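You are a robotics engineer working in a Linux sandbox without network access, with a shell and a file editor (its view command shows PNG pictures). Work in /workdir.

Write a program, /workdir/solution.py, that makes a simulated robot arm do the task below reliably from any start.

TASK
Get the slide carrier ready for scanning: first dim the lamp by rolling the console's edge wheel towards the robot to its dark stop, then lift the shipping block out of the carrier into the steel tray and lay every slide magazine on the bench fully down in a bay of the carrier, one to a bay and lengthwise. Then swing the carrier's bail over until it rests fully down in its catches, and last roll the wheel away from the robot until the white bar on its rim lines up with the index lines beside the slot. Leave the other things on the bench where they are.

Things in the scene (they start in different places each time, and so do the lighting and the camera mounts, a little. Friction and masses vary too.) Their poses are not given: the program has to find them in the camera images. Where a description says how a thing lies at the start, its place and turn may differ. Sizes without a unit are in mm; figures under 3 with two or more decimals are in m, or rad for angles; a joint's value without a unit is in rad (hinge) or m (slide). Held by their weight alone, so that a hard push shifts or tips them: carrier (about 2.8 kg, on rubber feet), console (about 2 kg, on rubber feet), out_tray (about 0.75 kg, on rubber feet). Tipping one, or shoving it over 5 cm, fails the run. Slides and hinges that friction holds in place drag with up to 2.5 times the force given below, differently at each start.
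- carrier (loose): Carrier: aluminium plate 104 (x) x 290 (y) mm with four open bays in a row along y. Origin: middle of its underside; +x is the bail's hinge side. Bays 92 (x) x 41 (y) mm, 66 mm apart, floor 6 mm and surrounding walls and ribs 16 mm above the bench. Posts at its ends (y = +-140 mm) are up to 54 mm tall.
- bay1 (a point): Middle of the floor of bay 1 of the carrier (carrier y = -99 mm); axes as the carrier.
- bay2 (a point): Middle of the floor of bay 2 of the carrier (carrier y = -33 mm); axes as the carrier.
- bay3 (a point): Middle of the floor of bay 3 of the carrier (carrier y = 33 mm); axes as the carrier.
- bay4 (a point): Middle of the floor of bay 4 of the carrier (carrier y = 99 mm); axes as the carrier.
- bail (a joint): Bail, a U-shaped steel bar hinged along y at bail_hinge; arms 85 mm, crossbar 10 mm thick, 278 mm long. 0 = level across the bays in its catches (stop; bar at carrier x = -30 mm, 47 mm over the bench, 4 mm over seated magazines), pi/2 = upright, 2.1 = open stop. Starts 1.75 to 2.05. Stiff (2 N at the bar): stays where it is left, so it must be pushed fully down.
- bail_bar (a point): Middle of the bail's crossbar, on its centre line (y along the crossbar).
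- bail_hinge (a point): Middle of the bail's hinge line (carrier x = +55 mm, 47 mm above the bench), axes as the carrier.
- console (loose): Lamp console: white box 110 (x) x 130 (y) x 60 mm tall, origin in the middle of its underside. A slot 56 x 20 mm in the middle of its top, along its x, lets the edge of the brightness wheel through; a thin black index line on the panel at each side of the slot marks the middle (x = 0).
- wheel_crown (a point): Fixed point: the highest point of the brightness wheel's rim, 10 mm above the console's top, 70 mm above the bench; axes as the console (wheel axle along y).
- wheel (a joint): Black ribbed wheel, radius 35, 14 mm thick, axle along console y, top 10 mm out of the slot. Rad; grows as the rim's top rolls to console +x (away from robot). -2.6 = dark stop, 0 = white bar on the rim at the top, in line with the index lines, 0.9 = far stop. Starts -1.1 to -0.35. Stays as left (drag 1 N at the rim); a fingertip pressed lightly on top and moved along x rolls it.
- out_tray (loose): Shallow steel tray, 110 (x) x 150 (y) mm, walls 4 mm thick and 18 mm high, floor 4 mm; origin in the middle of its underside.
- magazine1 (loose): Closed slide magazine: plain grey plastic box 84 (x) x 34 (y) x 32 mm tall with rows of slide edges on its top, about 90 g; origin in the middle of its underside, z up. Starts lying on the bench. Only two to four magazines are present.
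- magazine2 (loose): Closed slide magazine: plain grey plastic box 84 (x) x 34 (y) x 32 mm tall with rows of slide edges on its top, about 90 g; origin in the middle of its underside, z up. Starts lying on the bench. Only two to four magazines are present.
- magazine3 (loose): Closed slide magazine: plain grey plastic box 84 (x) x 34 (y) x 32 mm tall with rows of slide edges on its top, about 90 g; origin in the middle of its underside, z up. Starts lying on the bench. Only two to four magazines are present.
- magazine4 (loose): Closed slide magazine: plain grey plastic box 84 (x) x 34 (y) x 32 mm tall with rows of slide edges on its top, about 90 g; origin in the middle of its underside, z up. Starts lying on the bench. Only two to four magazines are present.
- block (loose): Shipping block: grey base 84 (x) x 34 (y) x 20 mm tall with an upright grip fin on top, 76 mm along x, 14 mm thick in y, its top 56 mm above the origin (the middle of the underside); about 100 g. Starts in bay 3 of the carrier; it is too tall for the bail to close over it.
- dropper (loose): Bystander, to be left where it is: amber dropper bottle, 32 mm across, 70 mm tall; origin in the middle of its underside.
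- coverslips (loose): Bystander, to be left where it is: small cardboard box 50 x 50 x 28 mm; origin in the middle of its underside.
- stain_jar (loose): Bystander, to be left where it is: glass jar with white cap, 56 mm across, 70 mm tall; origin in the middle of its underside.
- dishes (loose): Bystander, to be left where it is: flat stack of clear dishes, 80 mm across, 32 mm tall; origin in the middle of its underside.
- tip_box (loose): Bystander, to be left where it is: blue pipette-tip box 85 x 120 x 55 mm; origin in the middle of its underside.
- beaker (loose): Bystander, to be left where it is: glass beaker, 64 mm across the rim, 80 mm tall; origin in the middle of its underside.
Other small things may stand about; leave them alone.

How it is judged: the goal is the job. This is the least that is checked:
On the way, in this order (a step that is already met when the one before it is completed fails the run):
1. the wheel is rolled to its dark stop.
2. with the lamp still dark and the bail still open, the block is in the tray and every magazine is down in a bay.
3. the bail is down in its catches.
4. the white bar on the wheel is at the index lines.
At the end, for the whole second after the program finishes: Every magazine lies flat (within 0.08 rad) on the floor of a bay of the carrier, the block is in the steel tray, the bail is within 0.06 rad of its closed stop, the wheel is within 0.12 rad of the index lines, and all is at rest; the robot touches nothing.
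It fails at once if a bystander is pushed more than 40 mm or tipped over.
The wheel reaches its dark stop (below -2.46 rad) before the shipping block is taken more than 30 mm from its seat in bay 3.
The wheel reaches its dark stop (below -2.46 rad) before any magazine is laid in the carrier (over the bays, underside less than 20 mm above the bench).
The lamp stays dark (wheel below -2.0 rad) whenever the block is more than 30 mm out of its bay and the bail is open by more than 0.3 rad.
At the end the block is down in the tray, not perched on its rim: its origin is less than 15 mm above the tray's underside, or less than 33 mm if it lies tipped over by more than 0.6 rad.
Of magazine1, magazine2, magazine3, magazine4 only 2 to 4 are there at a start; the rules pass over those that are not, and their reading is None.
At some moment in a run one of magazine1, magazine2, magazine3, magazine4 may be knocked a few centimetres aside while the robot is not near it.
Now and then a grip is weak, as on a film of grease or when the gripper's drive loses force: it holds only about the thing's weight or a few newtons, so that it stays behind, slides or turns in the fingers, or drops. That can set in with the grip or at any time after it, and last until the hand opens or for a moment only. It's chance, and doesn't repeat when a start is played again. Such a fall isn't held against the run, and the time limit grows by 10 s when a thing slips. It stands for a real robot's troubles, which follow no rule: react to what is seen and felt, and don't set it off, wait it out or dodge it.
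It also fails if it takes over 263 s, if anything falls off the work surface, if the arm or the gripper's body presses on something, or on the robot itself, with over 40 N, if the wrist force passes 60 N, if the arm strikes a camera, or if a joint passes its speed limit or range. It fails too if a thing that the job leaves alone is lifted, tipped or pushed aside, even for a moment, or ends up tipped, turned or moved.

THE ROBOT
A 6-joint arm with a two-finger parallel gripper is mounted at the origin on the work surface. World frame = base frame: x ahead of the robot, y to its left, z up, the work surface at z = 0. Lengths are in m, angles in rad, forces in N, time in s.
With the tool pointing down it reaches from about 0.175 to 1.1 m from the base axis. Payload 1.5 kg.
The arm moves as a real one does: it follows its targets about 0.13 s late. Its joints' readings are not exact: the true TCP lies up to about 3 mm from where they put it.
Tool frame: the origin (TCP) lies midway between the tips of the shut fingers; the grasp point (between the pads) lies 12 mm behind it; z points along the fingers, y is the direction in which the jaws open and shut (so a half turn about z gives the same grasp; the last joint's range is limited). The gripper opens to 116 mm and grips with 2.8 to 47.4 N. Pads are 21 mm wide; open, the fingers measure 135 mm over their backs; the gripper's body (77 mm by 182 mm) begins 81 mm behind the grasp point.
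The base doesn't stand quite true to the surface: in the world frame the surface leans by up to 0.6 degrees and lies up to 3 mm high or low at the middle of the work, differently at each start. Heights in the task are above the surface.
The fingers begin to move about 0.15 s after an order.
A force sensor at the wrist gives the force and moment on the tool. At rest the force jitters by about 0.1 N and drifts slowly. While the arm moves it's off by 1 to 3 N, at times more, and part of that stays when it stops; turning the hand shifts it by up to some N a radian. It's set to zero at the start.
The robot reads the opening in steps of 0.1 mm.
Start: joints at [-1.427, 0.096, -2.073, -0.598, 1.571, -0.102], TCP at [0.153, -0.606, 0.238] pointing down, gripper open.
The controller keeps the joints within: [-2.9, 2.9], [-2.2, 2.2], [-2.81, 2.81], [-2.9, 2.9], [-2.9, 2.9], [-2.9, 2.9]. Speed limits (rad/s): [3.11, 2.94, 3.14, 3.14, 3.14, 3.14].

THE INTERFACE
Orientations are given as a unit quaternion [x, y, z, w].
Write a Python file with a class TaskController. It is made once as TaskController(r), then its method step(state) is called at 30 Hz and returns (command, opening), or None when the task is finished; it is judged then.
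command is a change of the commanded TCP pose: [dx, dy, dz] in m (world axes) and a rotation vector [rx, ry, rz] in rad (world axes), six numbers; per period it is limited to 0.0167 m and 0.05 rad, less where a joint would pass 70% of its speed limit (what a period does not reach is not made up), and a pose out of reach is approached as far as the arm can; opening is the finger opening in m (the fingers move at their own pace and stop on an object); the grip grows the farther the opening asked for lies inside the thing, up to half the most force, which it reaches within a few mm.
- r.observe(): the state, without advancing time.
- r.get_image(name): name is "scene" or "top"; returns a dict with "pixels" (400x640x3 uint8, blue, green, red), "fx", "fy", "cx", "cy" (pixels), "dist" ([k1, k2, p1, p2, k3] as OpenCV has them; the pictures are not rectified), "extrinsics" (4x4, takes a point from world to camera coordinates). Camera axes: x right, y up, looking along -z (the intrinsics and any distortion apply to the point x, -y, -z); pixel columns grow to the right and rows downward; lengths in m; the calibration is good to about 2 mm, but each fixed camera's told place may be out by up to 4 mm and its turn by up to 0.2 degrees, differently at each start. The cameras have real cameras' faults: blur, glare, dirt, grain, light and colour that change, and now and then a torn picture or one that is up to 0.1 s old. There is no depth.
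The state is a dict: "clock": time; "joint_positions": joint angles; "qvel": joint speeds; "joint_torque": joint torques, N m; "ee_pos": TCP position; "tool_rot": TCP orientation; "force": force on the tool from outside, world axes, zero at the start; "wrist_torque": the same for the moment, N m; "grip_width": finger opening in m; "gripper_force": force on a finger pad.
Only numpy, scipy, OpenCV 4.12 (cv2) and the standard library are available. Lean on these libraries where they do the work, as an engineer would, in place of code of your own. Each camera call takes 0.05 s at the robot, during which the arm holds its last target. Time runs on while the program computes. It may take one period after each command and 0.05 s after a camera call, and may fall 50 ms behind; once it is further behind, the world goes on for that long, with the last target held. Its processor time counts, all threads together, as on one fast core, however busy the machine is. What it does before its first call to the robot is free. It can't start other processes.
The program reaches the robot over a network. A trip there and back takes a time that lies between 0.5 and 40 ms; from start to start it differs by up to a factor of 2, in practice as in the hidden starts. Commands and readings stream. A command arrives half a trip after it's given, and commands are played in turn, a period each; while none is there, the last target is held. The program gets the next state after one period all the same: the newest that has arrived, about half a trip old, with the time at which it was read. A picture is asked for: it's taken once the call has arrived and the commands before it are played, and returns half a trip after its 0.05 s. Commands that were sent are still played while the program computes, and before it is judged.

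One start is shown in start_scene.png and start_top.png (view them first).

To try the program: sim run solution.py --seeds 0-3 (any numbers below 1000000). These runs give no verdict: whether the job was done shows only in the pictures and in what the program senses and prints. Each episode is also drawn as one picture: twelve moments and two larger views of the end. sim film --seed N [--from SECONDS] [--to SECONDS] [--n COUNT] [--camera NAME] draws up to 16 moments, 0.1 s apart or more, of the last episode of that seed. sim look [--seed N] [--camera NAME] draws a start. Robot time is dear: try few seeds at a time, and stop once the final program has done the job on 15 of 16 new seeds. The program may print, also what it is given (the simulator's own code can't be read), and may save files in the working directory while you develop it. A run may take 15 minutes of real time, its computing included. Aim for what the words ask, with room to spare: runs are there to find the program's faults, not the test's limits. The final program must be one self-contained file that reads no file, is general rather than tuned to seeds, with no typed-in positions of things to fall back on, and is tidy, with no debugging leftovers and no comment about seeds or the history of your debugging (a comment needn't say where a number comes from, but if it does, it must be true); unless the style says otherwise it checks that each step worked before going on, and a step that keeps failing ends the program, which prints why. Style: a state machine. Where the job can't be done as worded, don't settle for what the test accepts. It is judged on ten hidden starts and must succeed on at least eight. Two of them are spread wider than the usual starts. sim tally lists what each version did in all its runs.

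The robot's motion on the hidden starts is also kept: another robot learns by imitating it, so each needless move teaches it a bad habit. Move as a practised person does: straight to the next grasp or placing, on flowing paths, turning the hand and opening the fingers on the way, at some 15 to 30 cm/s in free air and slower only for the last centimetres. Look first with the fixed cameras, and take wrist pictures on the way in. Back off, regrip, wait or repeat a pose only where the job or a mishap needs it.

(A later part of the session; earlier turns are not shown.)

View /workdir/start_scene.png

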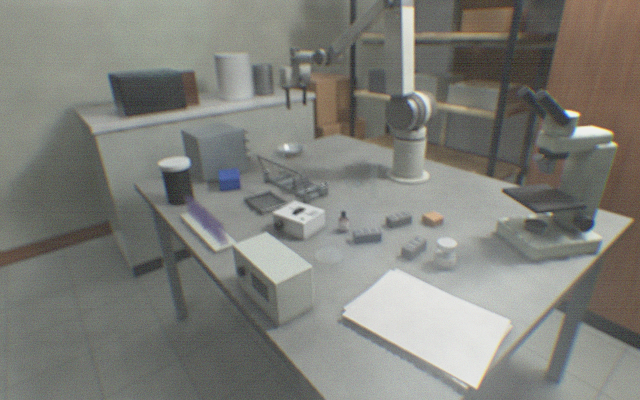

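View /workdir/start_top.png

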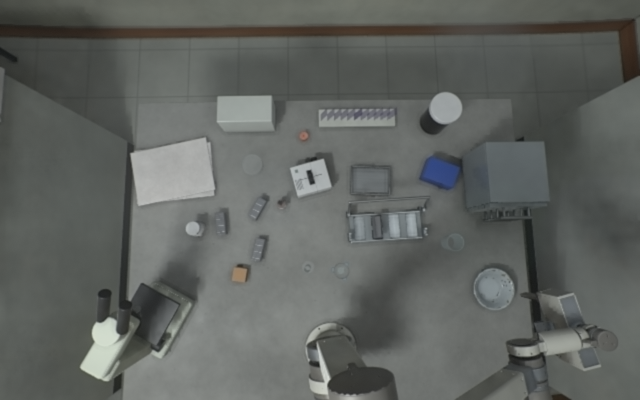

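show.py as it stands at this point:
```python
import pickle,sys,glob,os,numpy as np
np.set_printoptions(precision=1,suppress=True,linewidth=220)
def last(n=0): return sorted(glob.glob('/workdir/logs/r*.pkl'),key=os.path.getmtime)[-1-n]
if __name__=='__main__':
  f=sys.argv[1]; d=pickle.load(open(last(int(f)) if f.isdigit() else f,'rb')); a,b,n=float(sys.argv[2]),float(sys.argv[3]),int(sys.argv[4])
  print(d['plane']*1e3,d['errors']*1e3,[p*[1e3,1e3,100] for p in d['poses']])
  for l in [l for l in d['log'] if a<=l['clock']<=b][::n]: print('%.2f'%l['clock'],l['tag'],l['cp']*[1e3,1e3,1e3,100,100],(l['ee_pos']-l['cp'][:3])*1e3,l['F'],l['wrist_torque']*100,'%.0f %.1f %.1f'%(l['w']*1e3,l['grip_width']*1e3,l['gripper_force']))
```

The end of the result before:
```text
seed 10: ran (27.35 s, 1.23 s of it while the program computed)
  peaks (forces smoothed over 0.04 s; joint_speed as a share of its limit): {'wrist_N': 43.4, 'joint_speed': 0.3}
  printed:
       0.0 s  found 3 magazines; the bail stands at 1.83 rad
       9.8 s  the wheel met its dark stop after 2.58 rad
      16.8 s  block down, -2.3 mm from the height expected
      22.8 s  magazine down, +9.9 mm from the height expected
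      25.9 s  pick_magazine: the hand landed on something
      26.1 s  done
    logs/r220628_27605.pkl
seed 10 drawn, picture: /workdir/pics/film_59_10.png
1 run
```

```bash
cd /workdir; python3 show.py 0 4.5 27 4; python3 -c "
from show import *
d=pickle.load(open(last(),'rb'))
for h in d['hs']: print(h[0],h[1]*1e3,h[2],h[3])
print(np.array(d['touches'])*1e3)"
```

View /workdir/pics/film_59_10.png

```text
[-0.9  1.7  2.7] [[ 0.5  0.  -2.2 -0.   0.3 -0.8]
 [ 0.4 -0.4 -0.   0.4 -0.2  0.2]] [array([640.4,  83.8, -26.5]), array([ 420.2, -214.7,   -8.9]), array([ 615.6, -143.6,   12.4]), array([468. ,  83.6,  38.2]), array([490.3, 328.3, -44.6]), array([593.4, 274.2,  20. ])]
4.53 dim_lamp/stroke/travel [627.8  30.8 163.8 -33.7   0. ] [-30.  -32.3   4.3] [-0.9 -0.1  0.3] [-0.3 -3.4  0.2] 0 0.4 0.0
4.66 dim_lamp/stroke/travel [641.4  49.  160.8 -30.9   0. ] [-22.5 -23.1   4.7] [-0.  -0.1  0.1] [ 4.2 -2.6  2.6] 0 0.4 0.0
4.79 dim_lamp/stroke/travel [651.6  62.6 153.1 -28.8   0. ] [-15.8 -16.4   9.8] [0.1 0.4 0. ] [ 3.3 -1.6  1.1] 0 0.4 0.0
4.92 dim_lamp/stroke/travel [659.1  72.6 138.7 -27.3   0. ] [-10.9 -12.5  17.5] [0.1 0.6 0.5] [ 2.3 -2.3  1.8] 0 0.4 0.0
5.06 dim_lamp/stroke/travel [662.5  77.2 119.7 -26.5   0. ] [-5.1 -6.7 23.1] [ 0.5 -0.4  0.1] [ 3.3 -3.8  1.5] 0 0.4 0.0
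5.19 dim_lamp/stroke/travel [662.9  77.8 101.2 -26.5   0. ] [-1.2 -2.  22.7] [-0.6  0.6 -0.7] [ 2.4 -0.7  1.8] 0 0.4 0.0
5.33 dim_lamp/stroke/travel [662.9  77.8  88.9 -26.5   0. ] [ 1.5 -0.7 16.8] [ 0.7 -0.2 -0.4] [ 0.8 -1.4  2.4] 0 0.4 0.0
5.46 dim_lamp/stroke/travel [662.9  77.8  80.6 -26.5   0. ] [ 3.4 -0.7 13.2] [ 0.4 -0.3 -0.4] [ 1.3 -2.1  0.8] 0 0.4 0.0
5.59 dim_lamp/stroke/travel [662.9  77.8  75.  -26.5   0. ] [ 2.1 -0.8  9.2] [-0.1  0.3  0.3] [ 0.7 -0.9  0.2] 0 0.4 0.0
5.72 dim_lamp/stroke/travel [662.9  77.8  71.3 -26.5   0. ] [ 0.9 -0.8  6.2] [ 0.3 -0.1 -0.2] [ 2.7 -0.1  0.9] 0 0.4 0.0
5.86 dim_lamp/stroke/travel [662.9  77.8  68.7 -26.5   0. ] [ 0.6 -0.8  4.6] [ 0.4 -0.  -0.1] [-0.3 -1.9  0.5] 0 0.4 0.0
5.99 dim_lamp/stroke/travel [662.9  77.8  66.3 -26.5   0. ] [ 0.4 -0.8  4.1] [-0.   0.2  0.2] [ 1.  -2.4  0.1] 0 0.4 0.0
6.12 dim_lamp/stroke/travel [662.9  77.8  63.9 -26.5   0. ] [ 0.3 -0.8  4. ] [-0.1 -0.1 -0.1] [-0.4 -0.6  0.6] 0 0.4 0.0
6.26 dim_lamp/stroke [662.1  78.   63.8 -26.5   0. ] [ 1.3 -0.5  1.9] [-0.5 -0.9  3.5] [-13.5  14.9   0.4] 0 0.4 1.6
6.39 dim_lamp/stroke [657.5  79.2  64.6 -26.5   0. ] [ 6.  -1.7  0.3] [ 1.4 -1.3  5.3] [-23.4 -25.4   1.2] 0 0.4 2.7
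6.53 dim_lamp/stroke [651.1  81.   66.  -26.5   0. ] [10.8 -3.  -1.3] [ 6.1 -2.7 10. ] [ -53.9 -121.4    2.6] 0 0.4 5.8
6.66 dim_lamp/stroke [644.6  82.7  67.6 -26.5   0. ] [11.9 -3.3 -1.1] [ 4.7 -3.2 11.6] [-56.5 -85.9   1.6] 0 0.4 6.4
6.79 dim_lamp/stroke [638.2  84.5  69.6 -26.5   0. ] [12.5 -3.4 -0.6] [ 2.9 -4.  15.1] [-76.  -50.    1.3] 0 0.4 7.5
6.92 dim_lamp/stroke [631.8  86.2  71.1 -26.5   0. ] [10.8 -3.1 -1.6] [ 2.  -0.7  9.6] [-11.8 -38.2   0.7] 0 0.4 4.7
7.06 dim_lamp/stroke [625.4  87.9  70.9 -26.5   0. ] [ 8.9 -2.7 -1.3] [2.9 0.4 6.2] [ 13.9 -53.2   1.3] 0 0.4 3.2
7.19 dim_lamp/stroke [620.8  89.2  69.5 -26.5   0. ] [ 6.7 -2.2 -0.1] [1.6 0.1 5.3] [  9.6 -39.1  -0. ] 0 0.4 2.7
7.33 dim_lamp/stroke [618.2  89.9  67.8 -26.5   0. ] [ 3.1 -1.6 -0.2] [1.4 0.6 3.6] [ 13.9 -28.9   1.2] 0 0.4 1.5
7.46 dim_lamp/stroke/travel [616.7  90.3  67.2 -26.5   0. ] [ 1.2 -1.1 -0.5] [1.1 0.6 2.5] [ 10.8 -28.4   0.7] 0 0.4 1.0
7.59 dim_lamp/stroke/travel [618.9  89.7  75.7 -26.5   0. ] [-2.5 -0.1 -9.1] [0.2 0.2 0. ] [ 3.4 -5.   0.7] 0 0.4 0.2
7.72 dim_lamp/stroke/travel [634.   85.6  80.1 -26.5   0. ] [-18.2   4.   -8.2] [-0.6 -0.4  0.2] [1.6 4.  0.7] 0 0.4 0.0
7.86 dim_lamp/stroke/travel [646.5  82.2  80.  -26.5   0. ] [-20.7   7.1  -0.5] [-0.5  0.   0.4] [3.2 3.4 0.2] 0 0.4 0.0
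7.99 dim_lamp/stroke/travel [654.7  80.   78.  -26.5   0. ] [-9.1  5.3  7.1] [ 0.8 -0.7  0.7] [ 0.8 -4.4  0.3] 0 0.4 0.0
8.12 dim_lamp/stroke/travel [659.5  78.7  74.9 -26.5   0. ] [-5.3  2.4  6. ] [0.3 0.8 0.2] [ 1.1 -4.   1.7] 0 0.4 0.0
8.26 dim_lamp/stroke/travel [661.7  78.1  71.7 -26.5   0. ] [-3.7  0.6  4.1] [-0.1  0.2  0.2] [-0.  -2.5 -0. ] 0 0.4 0.0
8.39 dim_lamp/stroke/travel [662.6  77.9  69.1 -26.5   0. ] [-2.7 -0.2  2.7] [-0.1  0.3 -0. ] [-0.3 -1.3 -0.2] 0 0.4 0.0
8.53 dim_lamp/stroke/travel [662.9  77.8  66.8 -26.5   0. ] [-1.8 -0.3  2.6] [ 0.1 -0.  -0.1] [ 1.5 -0.6  1.1] 0 0.4 0.0
8.66 dim_lamp/stroke/travel [662.9  77.8  64.4 -26.5   0. ] [-0.8 -0.4  3.2] [ 0.  -0.   0.3] [-0.2 -2.5  0.9] 0 0.4 0.0
8.79 dim_lamp/stroke [662.1  78.   63.9 -26.5   0. ] [ 0.8 -0.6  1.9] [-0.6 -0.3  3. ] [-3.6 14.9 -0.1] 0 0.4 1.4
8.93 dim_lamp/stroke [657.5  79.2  64.4 -26.5   0. ] [ 6.  -1.9  0.9] [-0.4 -0.3  3.4] [-6.7 11.6  0.9] 0 0.4 1.6
9.06 dim_lamp/stroke [651.1  81.   64.1 -26.5   0. ] [12.  -3.6  1.3] [ 2.7 -0.5  2.7] [ -8.5 -50.7  -0.6] 0 0.4 1.8
9.19 dim_lamp/stroke [644.6  82.7  63.8 -26.5   0. ] [13.1 -5.   2.7] [5.5 3.3 7.4] [  77.1 -109.2   -5.3] 0 0.4 4.3
9.32 dim_lamp/stroke [638.2  84.5  64.9 -26.5   0. ] [14.2 -5.2  3.2] [ 5.1  0.3 16.7] [  28.2 -108.    -2.2] 0 0.4 8.9
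9.46 dim_lamp/stroke [631.8  86.2  66.9 -26.5   0. ] [14.6 -5.5  2.6] [ 2.9  2.2 11.9] [ 61.3 -55.9  -1.3] 0 0.4 6.2
9.59 dim_lamp/stroke [625.3  87.9  67.2 -26.5   0. ] [12.7 -5.1  2.3] [3.3 4.2 6.6] [ 97.9 -71.1   2.2] 0 0.4 3.4
9.72 dim_lamp/stroke [619.5  89.5  65.3 -26.5   0. ] [11.3 -5.3  4.2] [ 5.2 -0.8  4.9] [ -16.3 -111.4   -2.1] 0 0.4 2.4
9.86 dim_lamp/travel [629.9  86.7  71.4 -26.5   0. ] [-3.2 -1.4 -2.4] [ 4.9 -2.   8.3] [ -38.1 -117.3   -2.4] 0 0.4 4.1
9.99 dim_lamp/wait [629.9  86.7  73.3 -26.5   0. ] [-2.9 -1.4 -4. ] [ 0.6 -2.   3.9] [-44.7 -17.5  -2. ] 0 0.4 2.1
10.29 pick_block/travel [629.9  86.7  77.8 -26.5   0. ] [-2.  -1.3 -5.8] [ 0.1  0.2 -0. ] [ 0.6 -1.7  1.1] 0 0.4 0.0
10.43 pick_block/travel [622.9  82.7  86.9 -26.1   0. ] [  5.5   2.8 -11.4] [ 0.6 -0.2 -0.8] [ 0.7 -2.9  0.9] 0 0.4 0.0
10.56 pick_block/travel [601.5  70.4  91.  -25.    0. ] [27.5 14.8 -2. ] [ 1.2 -0.   0.6] [  5.1 -12.   -0.3] 0 0.4 0.0
10.69 pick_block/travel [570.2  52.4  91.3 -23.4   0. ] [40.8 23.7  4.3] [-0.1  0.2  0. ] [ 4.8 -8.2  0.8] 0 0.4 0.0
10.82 pick_block/travel [538.   34.   91.2 -21.8   0. ] [41.3 24.9  3.9] [-0.9 -0.6 -0.4] [ 2.5 -1.8  2.1] 40 0.4 0.0
10.96 pick_block/travel [505.9  15.5  91.2 -20.2   0. ] [40.7 24.4  3.4] [ 0.6  0.8 -1.1] [ 0.1 -0.8 -0.4] 40 6.7 0.0
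11.09 pick_block/travel [473.6  -2.5  91.1 -18.6   0. ] [41.  23.7  3.4] [-0.3  0.2  0.9] [ 0.8 -0.5  0.1] 40 23.2 0.0
11.22 pick_block/travel [447.4 -14.2  91.  -17.3   0. ] [35.1 17.   3.2] [-0.1  0.1  0.1] [-0.  -0.2  0. ] 40 37.9 0.0
11.36 pick_block/travel [432.8 -17.3  91.  -16.6   0. ] [21.3  6.7  2.9] [-0.8 -0.9  0.4] [-1.2  4.   0.1] 40 39.9 0.0
11.49 pick_block/travel [425.2 -32.7  90.9 -15.6   0. ] [11.6 16.5  2.9] [0.  0.7 0. ] [6.  4.4 1.8] 40 40.0 0.0
11.62 pick_block/travel [422.1 -63.5  90.8 -14.1   0. ] [ 5.9 35.2  2.2] [0.  0.6 0.2] [5.7 1.  0.5] 40 40.0 0.0
11.76 pick_block/travel [ 421.  -100.5   90.8  -12.5    0. ] [ 2.6 45.1  2. ] [-0.1  0.3 -0. ] [ 6.4 -1.3 -1.4] 40 40.0 0.0
11.89 pick_block/travel [ 420.  -133.7   90.7  -11.1    0. ] [-1.5 43.2  1.2] [-0.3 -0.3 -0.4] [2.4 0.6 0. ] 40 40.0 0.0
12.03 pick_block/travel [ 419.3 -157.2   88.   -10.     0. ] [-1.9 32.2  3.8] [ 0.7 -0.8  0. ] [-4.1 -0.6  2.8] 40 40.0 0.0
12.16 pick_block/travel [ 418.8 -173.4   80.    -9.3    0. ] [-1.5 22.4 10.4] [ 0.9 -0.6  0.5] [-3.9 -1.4  0.2] 40 40.0 0.0
12.29 pick_block/travel [ 418.6 -181.7   66.7   -8.9    0. ] [-1.3 12.9 17.3] [-0.2 -1.   0.2] [-1.1 -0.6  2.1] 40 40.0 0.0
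12.43 pick_block/travel [ 418.6 -183.    54.5   -8.9    0. ] [-1.3  3.9 17.3] [-0.1 -0.4  1. ] [-2.4 -1.8  0.4] 40 40.0 0.0
12.56 pick_block/travel [ 418.6 -183.    46.2   -8.9    0. ] [-2.   1.5 12. ] [-0.7 -0.2 -0.2] [ 0.5 -0.5  1.6] 40 40.0 0.0
12.69 pick_block/travel [ 418.6 -183.    42.6   -8.9    0. ] [-1.8  1.4  5.9] [ 0.3  0.1 -0.8] [ 2.8 -1.9  1.2] 40 40.0 0.0
12.82 pick_block/grip/wait [ 418.6 -183.    42.6   -8.9    0. ] [-1.   0.9  0.9] [ 0.2  0.2 -0.1] [ 1.1 -0.7  0.4] 5 40.0 0.0
12.96 pick_block/grip/wait [ 418.6 -183.    42.6   -8.9    0. ] [-0.1 -0.1  1. ] [0.2 0.2 0.2] [ 3.  -0.7  1.6] 5 40.0 0.0
13.20 pick_block/grip/fingers_still [ 418.6 -183.    42.6   -8.9    0. ] [ 0.1 -0.7  1.2] [-0.1  0.1  0.1] [ 1.  -1.4  0. ] 5 16.1 0.0
13.33 place_block/travel [ 418.6 -183.    47.1   -8.9    0. ] [ 0.1 -0.6 -3.3] [-0.1  0.2 -0.8] [1.5 0.4 0.1] 5 13.9 23.7
13.47 place_block/travel [ 418.6 -183.    65.3   -8.9    0. ] [ -0.3  -0.4 -20.3] [ 0.4 -0.4 -1.3] [ 0.1 -2.1  1.5] 5 13.9 23.7
13.60 place_block/travel [ 418.6 -183.    97.3   -8.9    0. ] [ -2.    0.7 -39.3] [ 0.1 -0.6 -1.2] [ 2.6 -1.3  1.4] 5 13.9 23.7
13.73 place_block/travel [ 418.6 -183.   133.9   -8.9    0. ] [ -1.7   0.5 -46.8] [-0.2  0.1 -1.5] [ 1.  -0.8  0.1] 5 13.9 23.7
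13.87 place_block/travel [ 419.7 -182.7  160.1   -8.8    0. ] [ -1.4  -0.7 -35.2] [-0.1 -0.2 -0. ] [ 1.8 -0.9  0.7] 5 13.9 23.7
14.00 place_block/travel [ 425.9 -181.5  177.3   -8.1    0. ] [ -5.4  -3.3 -20.8] [-0.3  0.7  0.1] [3.9 2.2 0.9] 5 13.9 23.7
14.13 place_block/travel [ 437.9 -179.   189.2   -6.8    0. ] [-13.7  -6.5 -14.2] [-0.1 -0.3  0.4] [ 0.3  4.5 -0.3] 5 13.9 23.7
14.27 place_block/travel [ 455.5 -175.4  195.1   -4.9    0. ] [-21.1  -8.1  -7.5] [-0.5  0.5 -0.6] [0.6 7.4 0.7] 5 13.9 23.7
14.40 place_block/travel [ 478.7 -170.7  195.9   -2.3    0. ] [-26.3  -8.5   1.6] [-0.8  0.3  0.3] [2.1 2.8 0.7] 5 13.9 23.7
14.53 place_block/travel [ 512.8 -163.8  196.     1.4    0. ] [-38.4  -9.3   2.1] [-0.9  0.1  0.1] [0.3 5.6 0.6] 5 13.9 23.7
14.67 place_block/travel [ 548.  -156.6  196.1    5.2    0. ] [-43.4  -9.1   0.2] [ 0.1  0.6 -0.4] [1.9 1.6 0.6] 5 13.9 23.7
14.80 place_block/travel [ 574.6 -151.2  195.6    8.1    0. ] [-34.5  -7.4   0.6] [ 0.   0.  -1.4] [ 2.9 -2.6 -0.5] 5 13.9 23.7
14.93 place_block/travel [ 592.3 -147.6  190.4   10.1    0. ] [-21.9  -5.3   5.9] [ 0.2  0.3 -0.2] [ 2.6 -7.3  0.8] 5 13.9 23.7
15.07 place_block/travel [ 604.  -145.2  180.4   11.3    0. ] [-15.   -3.2  11.3] [ 0.1 -0.1  0.6] [ 4.3 -1.7  1.7] 5 13.9 23.7
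15.20 place_block/travel [ 611.1 -143.7  164.8   12.1    0. ] [-9.3 -2.2 18.1] [0.1 0.4 0.7] [ 2.6 -3.2  1.2] 5 13.9 23.7
15.33 place_block/travel [ 613.2 -143.3  142.    12.4    0. ] [-3.3 -1.3 26.8] [-0.2 -0.1  0.4] [ 3.3 -4.9  2. ] 5 13.9 23.7
15.47 place_block/travel [ 613.2 -143.3  109.8   12.4    0. ] [ 3.  -1.7 40.3] [-0.3  0.4  1. ] [ 2.2 -2.1  0.3] 5 13.9 23.7
15.60 place_block/travel [ 613.2 -143.3   86.    12.4    0. ] [ 6.2 -2.7 36.5] [ 0.1 -0.5  0.1] [ 1.1 -2.3  0.9] 5 13.9 23.7
15.73 place_block/travel [ 613.2 -143.3   70.    12.4    0. ] [ 4.1 -2.  23.6] [-0.7 -0.1 -0.2] [ 2.1 -0.1  1.2] 5 13.9 23.7
15.87 place_block/travel [ 613.2 -143.3   59.3   12.4    0. ] [ 3.9 -1.9 16.3] [ 1.   0.1 -0.2] [ 0.8 -2.4  1.5] 5 13.9 23.7
16.00 place_block/travel [ 613.2 -143.3   52.    12.4    0. ] [ 2.5 -1.4 11.4] [ 0.2 -0.3  0.2] [ 2.5 -0.3  0.3] 5 13.9 23.7
16.13 place_block/travel [ 613.2 -143.3   47.2   12.4    0. ] [ 1.1 -1.   7.8] [ 0.1 -0.1 -0.1] [ 2.5 -0.9 -0. ] 5 13.9 23.7
16.27 place_block/travel [ 613.2 -143.3   43.9   12.4    0. ] [ 0.7 -0.8  5.6] [ 0.1 -0.2 -0. ] [ 1.7 -1.2  0.4] 5 13.9 23.7
16.40 place_block/travel [ 613.2 -143.3   41.7   12.4    0. ] [ 0.4 -0.7  4.1] [ 0.1  0.1 -0.1] [1.6 0.8 0.7] 5 13.9 23.7
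16.53 place_block/travel [ 613.2 -143.3   39.7   12.4    0. ] [ 0.3 -0.7  3.5] [0.2 0.  0.2] [0.9 0.1 0.8] 5 13.9 23.7
16.67 place_block/travel [ 613.2 -143.3   37.7   12.4    0. ] [ 0.2 -0.7  3.4] [ 0.2 -0.2  0.1] [3.  0.4 0.8] 5 13.9 23.7
16.80 place_block/release/wait [ 613.2 -143.3   38.9   12.4    0. ] [ 1.  -0.8  1. ] [-2.6  1.  11.7] [23.1 66.5 -0.3] 34 13.9 23.7
17.04 place_block/release/fingers_still [ 613.2 -143.3   38.9   12.4    0. ] [ 1.1 -0.9  0.8] [ 0.3 -0.3  1.4] [ 1.6 -3.7  0.5] 34 25.0 0.0
17.18 place_block/release/fingers_still [ 613.2 -143.3   38.9   12.4    0. ] [ 0.6 -0.7  0.4] [-0.3 -0.1  1.1] [1.1 1.  2.1] 34 33.4 0.0
17.31 pick_magazine/travel [ 613.2 -143.3   46.5   12.4    0. ] [ 0.1 -0.5 -7.6] [-0.1 -0.1  0.8] [ 2.6 -1.2 -0. ] 34 33.9 0.0
17.44 pick_magazine/travel [ 612.5 -142.3   65.    12.5    0. ] [ -0.8  -1.  -23.1] [ 0.2 -0.3 -0. ] [ 2.  -0.4  0.5] 34 34.1 0.0
17.57 pick_magazine/travel [ 608.3 -135.9   79.    13.2    0. ] [  4.   -6.9 -18.7] [ 0.9 -0.3  0.3] [ 0.2 -1.9  0.6] 34 34.1 0.0
17.71 pick_magazine/travel [ 599.9 -122.9   87.9   14.7    0. ] [ 10.8 -15.   -8.6] [-0.4 -0.5  0.9] [ 0.2 -3.2  1.1] 54 34.1 0.0
17.84 pick_magazine/travel [ 587.3 -103.4   91.    16.9    0. ] [ 15.3 -22.6  -2.2] [ 0.7 -0.1  0.7] [-1.  -3.9  1.4] 54 34.5 0.0
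17.98 pick_magazine/travel [568.7 -74.8  91.1  20.1   0. ] [ 20.5 -32.2   0.4] [ 0.9 -0.7  1.2] [-1.4 -4.   1.7] 54 48.2 0.0
18.11 pick_magazine/travel [549.1 -44.6  91.1  23.6   0. ] [ 21.2 -35.4  -0.8] [-0.6 -0.1  0.3] [ 0.7 -3.   1.1] 54 53.7 0.0
18.24 pick_magazine/travel [529.5 -14.4  91.2  27.    0. ] [ 20.6 -35.4  -1.1] [-0.4 -0.5  0.3] [ 2.9 -1.7  0.6] 54 53.9 0.0
18.38 pick_magazine/travel [509.9  15.9  91.2  30.4   0. ] [ 20.4 -35.4  -1.1] [-0.7  0.2  0.2] [ 2.5 -1.4 -0.6] 54 53.9 0.0
18.51 pick_magazine/travel [493.4  41.2  91.2  33.3   0. ] [ 17.2 -30.7  -1. ] [ 0.4 -0.6 -0.2] [ 4.7 -1.5  1.9] 54 53.9 0.0
18.64 pick_magazine/travel [482.4  58.3  89.   35.3   0. ] [ 10.6 -21.2   1.1] [-0.6  0.1 -1. ] [5.9 1.3 0. ] 54 53.9 0.0
18.77 pick_magazine/travel [473.4  72.1  80.4  36.8   0. ] [  8.8 -16.6   9.1] [-0.4  0.3 -0.2] [ 5.  -0.8 -0.3] 54 53.9 0.0
18.91 pick_magazine/travel [467.8  80.7  65.1  37.8   0. ] [  8.1 -11.1  20.6] [0.  0.2 0.8] [ 3.6  0.5 -0.5] 54 53.9 0.0
19.04 pick_magazine/travel [465.8  83.7  46.6  38.2   0. ] [ 4.1 -4.5 25.4] [-0.1  0.6  0.1] [3.9 2.1 1. ] 54 53.9 0.0
19.18 pick_magazine/travel [465.7  83.9  31.9  38.2   0. ] [ 0.9 -0.6 21.5] [-1.   0.2  0. ] [ 3.2 -0.5  0.3] 54 53.9 0.0
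19.31 pick_magazine/travel [465.7  83.9  22.   38.2   0. ] [-0.6 -0.1 14.4] [-0.1 -0.3 -0.2] [ 1.7 -0.3  1. ] 54 53.9 0.0
19.44 pick_magazine/travel [465.7  83.9  15.5  38.2   0. ] [-1.5 -0.1  9.3] [0.3 0.1 0.2] [ 2.4 -0.5  1.6] 54 53.9 0.0
19.57 pick_magazine/travel [465.7  83.9  14.8  38.2   0. ] [-2.5 -0.2  2.2] [ 0.3 -0.1 -0. ] [ 2.7 -1.7  0.9] 54 53.9 0.0
19.71 pick_magazine/grip/wait [465.7  83.9  14.8  38.2   0. ] [-3.  -0.2 -0.3] [ 0.  0. -0.] [ 2.9 -0.7  2. ] 25 53.9 0.0
19.95 pick_magazine/grip/fingers_still [465.7  83.9  14.8  38.2   0. ] [-1.8 -0.2  0.3] [ 0.2 -0.7  0.1] [-0.6 -0.4  0.5] 25 38.8 0.0
20.08 place_magazine/travel [465.7  83.9  16.9  38.2   0. ] [-0.5 -0.2 -1.3] [ 0.  -0.3 -0.6] [ 2.4 -1.9  1.6] 25 33.9 23.7
20.22 place_magazine/travel [465.7  83.9  31.5  38.2   0. ] [ -0.1  -0.1 -15.3] [-0.1  0.  -0.9] [ 3.4 -1.9  1.2] 25 33.9 23.7
20.35 place_magazine/travel [465.7  83.9  57.3  38.2   0. ] [ -0.6  -0.2 -31.2] [ 0.6 -0.4 -2.1] [ 3.3 -0.6  1.6] 25 33.9 23.7
20.48 place_magazine/travel [465.3  81.8  78.1  37.4   0. ] [  1.4   1.9 -27.2] [ 0.6 -0.2  0.2] [ 2.5 -1.   0.9] 25 33.9 23.7
20.62 place_magazine/travel [463.7  74.7  95.   34.4   0. ] [  2.8   8.9 -20.4] [ 0.4 -0.2  0.2] [ 4.7 -0.8  1.7] 25 33.9 23.7
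20.75 place_magazine/travel [461.   62.2 104.7  29.3   0. ] [  4.3  16.3 -12. ] [ 0.6  0.1 -1.1] [6.  1.5 0.3] 25 33.9 23.7
20.88 place_magazine/travel [457.7  46.7 107.4  23.    0. ] [ 8.6 20.3 -0.7] [-0.3 -0.   0.1] [5.5 1.4 2.5] 25 33.9 23.7
21.02 place_magazine/travel [452.6  23.4 107.3  13.4   0. ] [10.9 27.3  3.6] [0.4 0.6 0.2] [ 5.7 -2.5  1.7] 25 33.9 23.7
21.15 place_magazine/travel [446.   -1.2 107.2   2.8   0. ] [10.  29.7  1.7] [-0.2  0.7 -0.5] [4.  1.3 1. ] 25 33.9 23.7
21.28 place_magazine/travel [438.7 -14.  107.2  -4.3   0. ] [10.7 17.3  1.3] [-0.1 -0.7  0.5] [-2.7 -2.3  1.5] 25 33.9 23.7
21.42 place_magazine/travel [431.9 -19.5 107.2  -7.3   0. ] [10.3  6.7  1.4] [-0.3 -0.2 -0. ] [-4.7 -1.4  0.2] 25 33.9 23.7
21.55 place_magazine/travel [428.9 -41.1 107.1  -8.7   0. ] [ 5.3 22.   1.1] [-0.   0.8 -0.3] [8.  2.4 0.4] 25 33.9 23.7
21.68 place_magazine/travel [428.6 -70.8 106.9  -8.9   0. ] [ 1.1 34.7  1.2] [-0.5  1.8 -0.4] [8.3 0.8 1. ] 25 33.9 23.7
21.82 place_magazine/travel [428.8 -90.9 102.7  -8.9   0. ] [-2.5 27.2  4.9] [-0.  -0.8 -0.3] [-1.7 -1.8  0.8] 25 33.9 23.7
21.95 place_magazine/travel [ 428.9 -104.5   93.4   -8.9    0. ] [-6.  19.4  9.3] [ 0.  -1.   0.2] [-3.  -0.2 -0.9] 25 33.9 23.7
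22.08 place_magazine/travel [ 429.  -113.    78.6   -8.9    0. ] [-3.4 11.9 17.2] [-0.2 -0.5  0.3] [ 0.7 -1.5  1.1] 25 33.9 23.7
22.22 place_magazine/travel [ 429.  -116.    59.8   -8.9    0. ] [-2.1  5.1 22.6] [-0.3 -0.   0.1] [-0.4  0.5  0.1] 25 33.9 23.7
22.35 place_magazine/travel [ 429.  -116.1   45.4   -8.9    0. ] [-1.5  0.6 19.1] [-0.   0.   0.9] [-0.6 -0.2  0.8] 25 33.9 23.7
22.48 place_magazine/travel [ 429.  -116.1   35.8   -8.9    0. ] [-1.5  0.1 12.6] [ 0.3 -0.2 -0.6] [ 1.1 -1.4 -1. ] 25 33.9 23.7
22.62 place_magazine/travel [ 429.  -116.1   29.3   -8.9    0. ] [-1.5  0.1  8.4] [-0.6  0.4 -0.4] [ 1.3 -1.7  0.8] 25 33.9 23.7
22.75 place_magazine/release/wait [ 429.  -116.1   29.8   -8.9    0. ] [-1.4  0.   1. ] [-1.7  0.6  4.9] [ 8.5 11.8  2.4] 48 33.9 23.7
22.98 place_magazine/release/fingers_still [ 429.  -116.1   29.8   -8.9    0. ] [-0.9 -0.2 -1.1] [-0.1  0.3  0.6] [ 1.3  0.1 -0.6] 48 40.0 0.0
23.12 place_magazine/release/fingers_still [ 429.  -116.1   29.8   -8.9    0. ] [-1.3  0.  -0.8] [-0.2 -0.   0.5] [ 0.4 -0.7  1.5] 48 47.5 0.0
23.25 pick_magazine/travel [ 429.  -116.1   37.6   -8.9    0. ] [-0.6 -0.3 -7.6] [-0.  -0.   0.4] [ 1.4 -2.4  0.9] 48 48.0 0.0
23.38 pick_magazine/travel [ 429.3 -115.5   57.3   -8.8    0. ] [ -1.4  -0.7 -22.3] [-0.5  0.2 -0.4] [ 1.6 -2.1 -1.9] 48 48.0 0.0
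23.52 pick_magazine/travel [ 432.  -109.1   75.    -8.4    0. ] [ -3.9  -7.2 -22.4] [-0.3  0.8  0.7] [ 1.3 -1.9  0.3] 48 48.0 0.0
23.65 pick_magazine/travel [437.6 -95.8  86.   -7.4   0. ] [ -6.5 -18.3 -12.7] [-0.2 -0.8  0.9] [-1.1 -1.2 -0.1] 54 48.0 0.0
23.78 pick_magazine/travel [445.5 -76.8  90.6  -6.    0. ] [ -9.1 -26.2  -4.3] [-0.1 -0.   0.4] [-2.3 -0.2  0.8] 54 48.5 0.0
23.92 pick_magazine/travel [457.1 -49.4  90.9  -4.    0. ] [-12.8 -34.9   1.1] [0.2 0.4 0.3] [-0.6  1.2 -0.3] 54 53.7 0.0
24.05 pick_magazine/travel [471.4 -15.5  91.   -1.5   0. ] [-15.8 -43.7   4.1] [ 0.2 -1.3  0.3] [-1.2  0.5  1.6] 54 53.9 0.0
24.18 pick_magazine/travel [485.7  18.5  91.2   1.1   0. ] [-16.1 -44.7   4.4] [ 0.1  0.3 -0.3] [ 1.6 -0.1  1.5] 54 53.9 0.0
24.32 pick_magazine/travel [500.1  52.5  91.3   3.6   0. ] [-15.9 -44.3   4.3] [ 1.  -0.5  0.6] [ 1.4 -1.1  1. ] 54 53.9 0.0
24.45 pick_magazine/travel [514.4  86.5  91.4   6.1   0. ] [-15.9 -44.2   4.3] [-0.5  0.5  0.5] [ 2.8 -0.4  1.2] 54 53.9 0.0
24.58 pick_magazine/travel [528.7 120.5  91.5   8.6   0. ] [-15.7 -44.1   4.5] [ 0.   0.6 -0.1] [ 1.9 -0.4  1.3] 54 53.9 0.0
24.72 pick_magazine/travel [543.  154.5  91.6  11.1   0. ] [-15.6 -44.1   4.6] [0.4 0.1 0.2] [ 2.7 -0.7  1.5] 54 53.9 0.0
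24.85 pick_magazine/travel [557.4 188.5  91.7  13.6   0. ] [-15.5 -44.1   4.7] [ 0.1 -0.1  0.1] [ 2.4 -1.3 -0.1] 54 53.9 0.0
24.98 pick_magazine/travel [570.8 220.5  91.8  16.    0. ] [-14.5 -42.1   4.9] [0.  0.5 0. ] [ 2.9 -0.3  1.3] 54 53.9 0.0
25.12 pick_magazine/travel [579.8 241.8  90.7  17.6   0. ] [ -9.5 -30.8   6.4] [-0.1  0.7 -0.6] [ 7.  -2.1  0.3] 54 53.9 0.0
25.25 pick_magazine/travel [586.5 257.8  83.9  18.8   0. ] [ -5.7 -22.4  12.7] [-0.3 -0.   0.3] [ 5.6 -1.8  0.2] 54 53.9 0.0
25.38 pick_magazine/travel [591.1 268.6  70.8  19.6   0. ] [ -4.4 -15.9  18.5] [ 0.5  0.4 -0.2] [ 5.8 -2.6  2.5] 54 53.9 0.0
25.52 pick_magazine/travel [593.2 273.5  52.9  19.9   0. ] [-3.3 -8.6 21.8] [ 0.3 -0.3  1. ] [ 5.1 -2.9 -0.3] 54 53.9 0.0
25.65 pick_magazine/travel [593.4 274.2  36.2  20.    0. ] [-1.2 -2.6 20.5] [ 0.1  0.5 -0.3] [ 4.5 -2.2  0.7] 54 53.9 0.0
25.78 pick_magazine/travel [593.4 274.2  25.   20.    0. ] [-1.1 -1.4 13.6] [ 0.1 -0.4 -0.1] [ 4.3 -0.9  2. ] 54 53.9 0.0
25.92 recover/wait [593.4 274.2  30.9  20.    0. ] [ 4.1 -0.5  0.8] [-13.2  -5.1  41. ] [-233.1  243.3  -40.8] 54 54.1 20.5
26.05  [593.4 274.2  30.9  20.    0. ] [ 5.  -0.1  1.1] [ 0.4 -0.2 12.3] [-44.  -28.5   6.1] 54 54.1 6.2
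0 [626.6  85.4 207.3] [0.2 1.4] [0.3 0.4]
0 [ 418.4 -183.4  180.8] [-0.4 -0.4] [0.3 0.4]
0 [463.7  83.6 151.9] [ 0.1 -0. ] [0.2 0.3]
[[639.4  83.9  -0.5]
 [639.   82.6  -0.5]]
```

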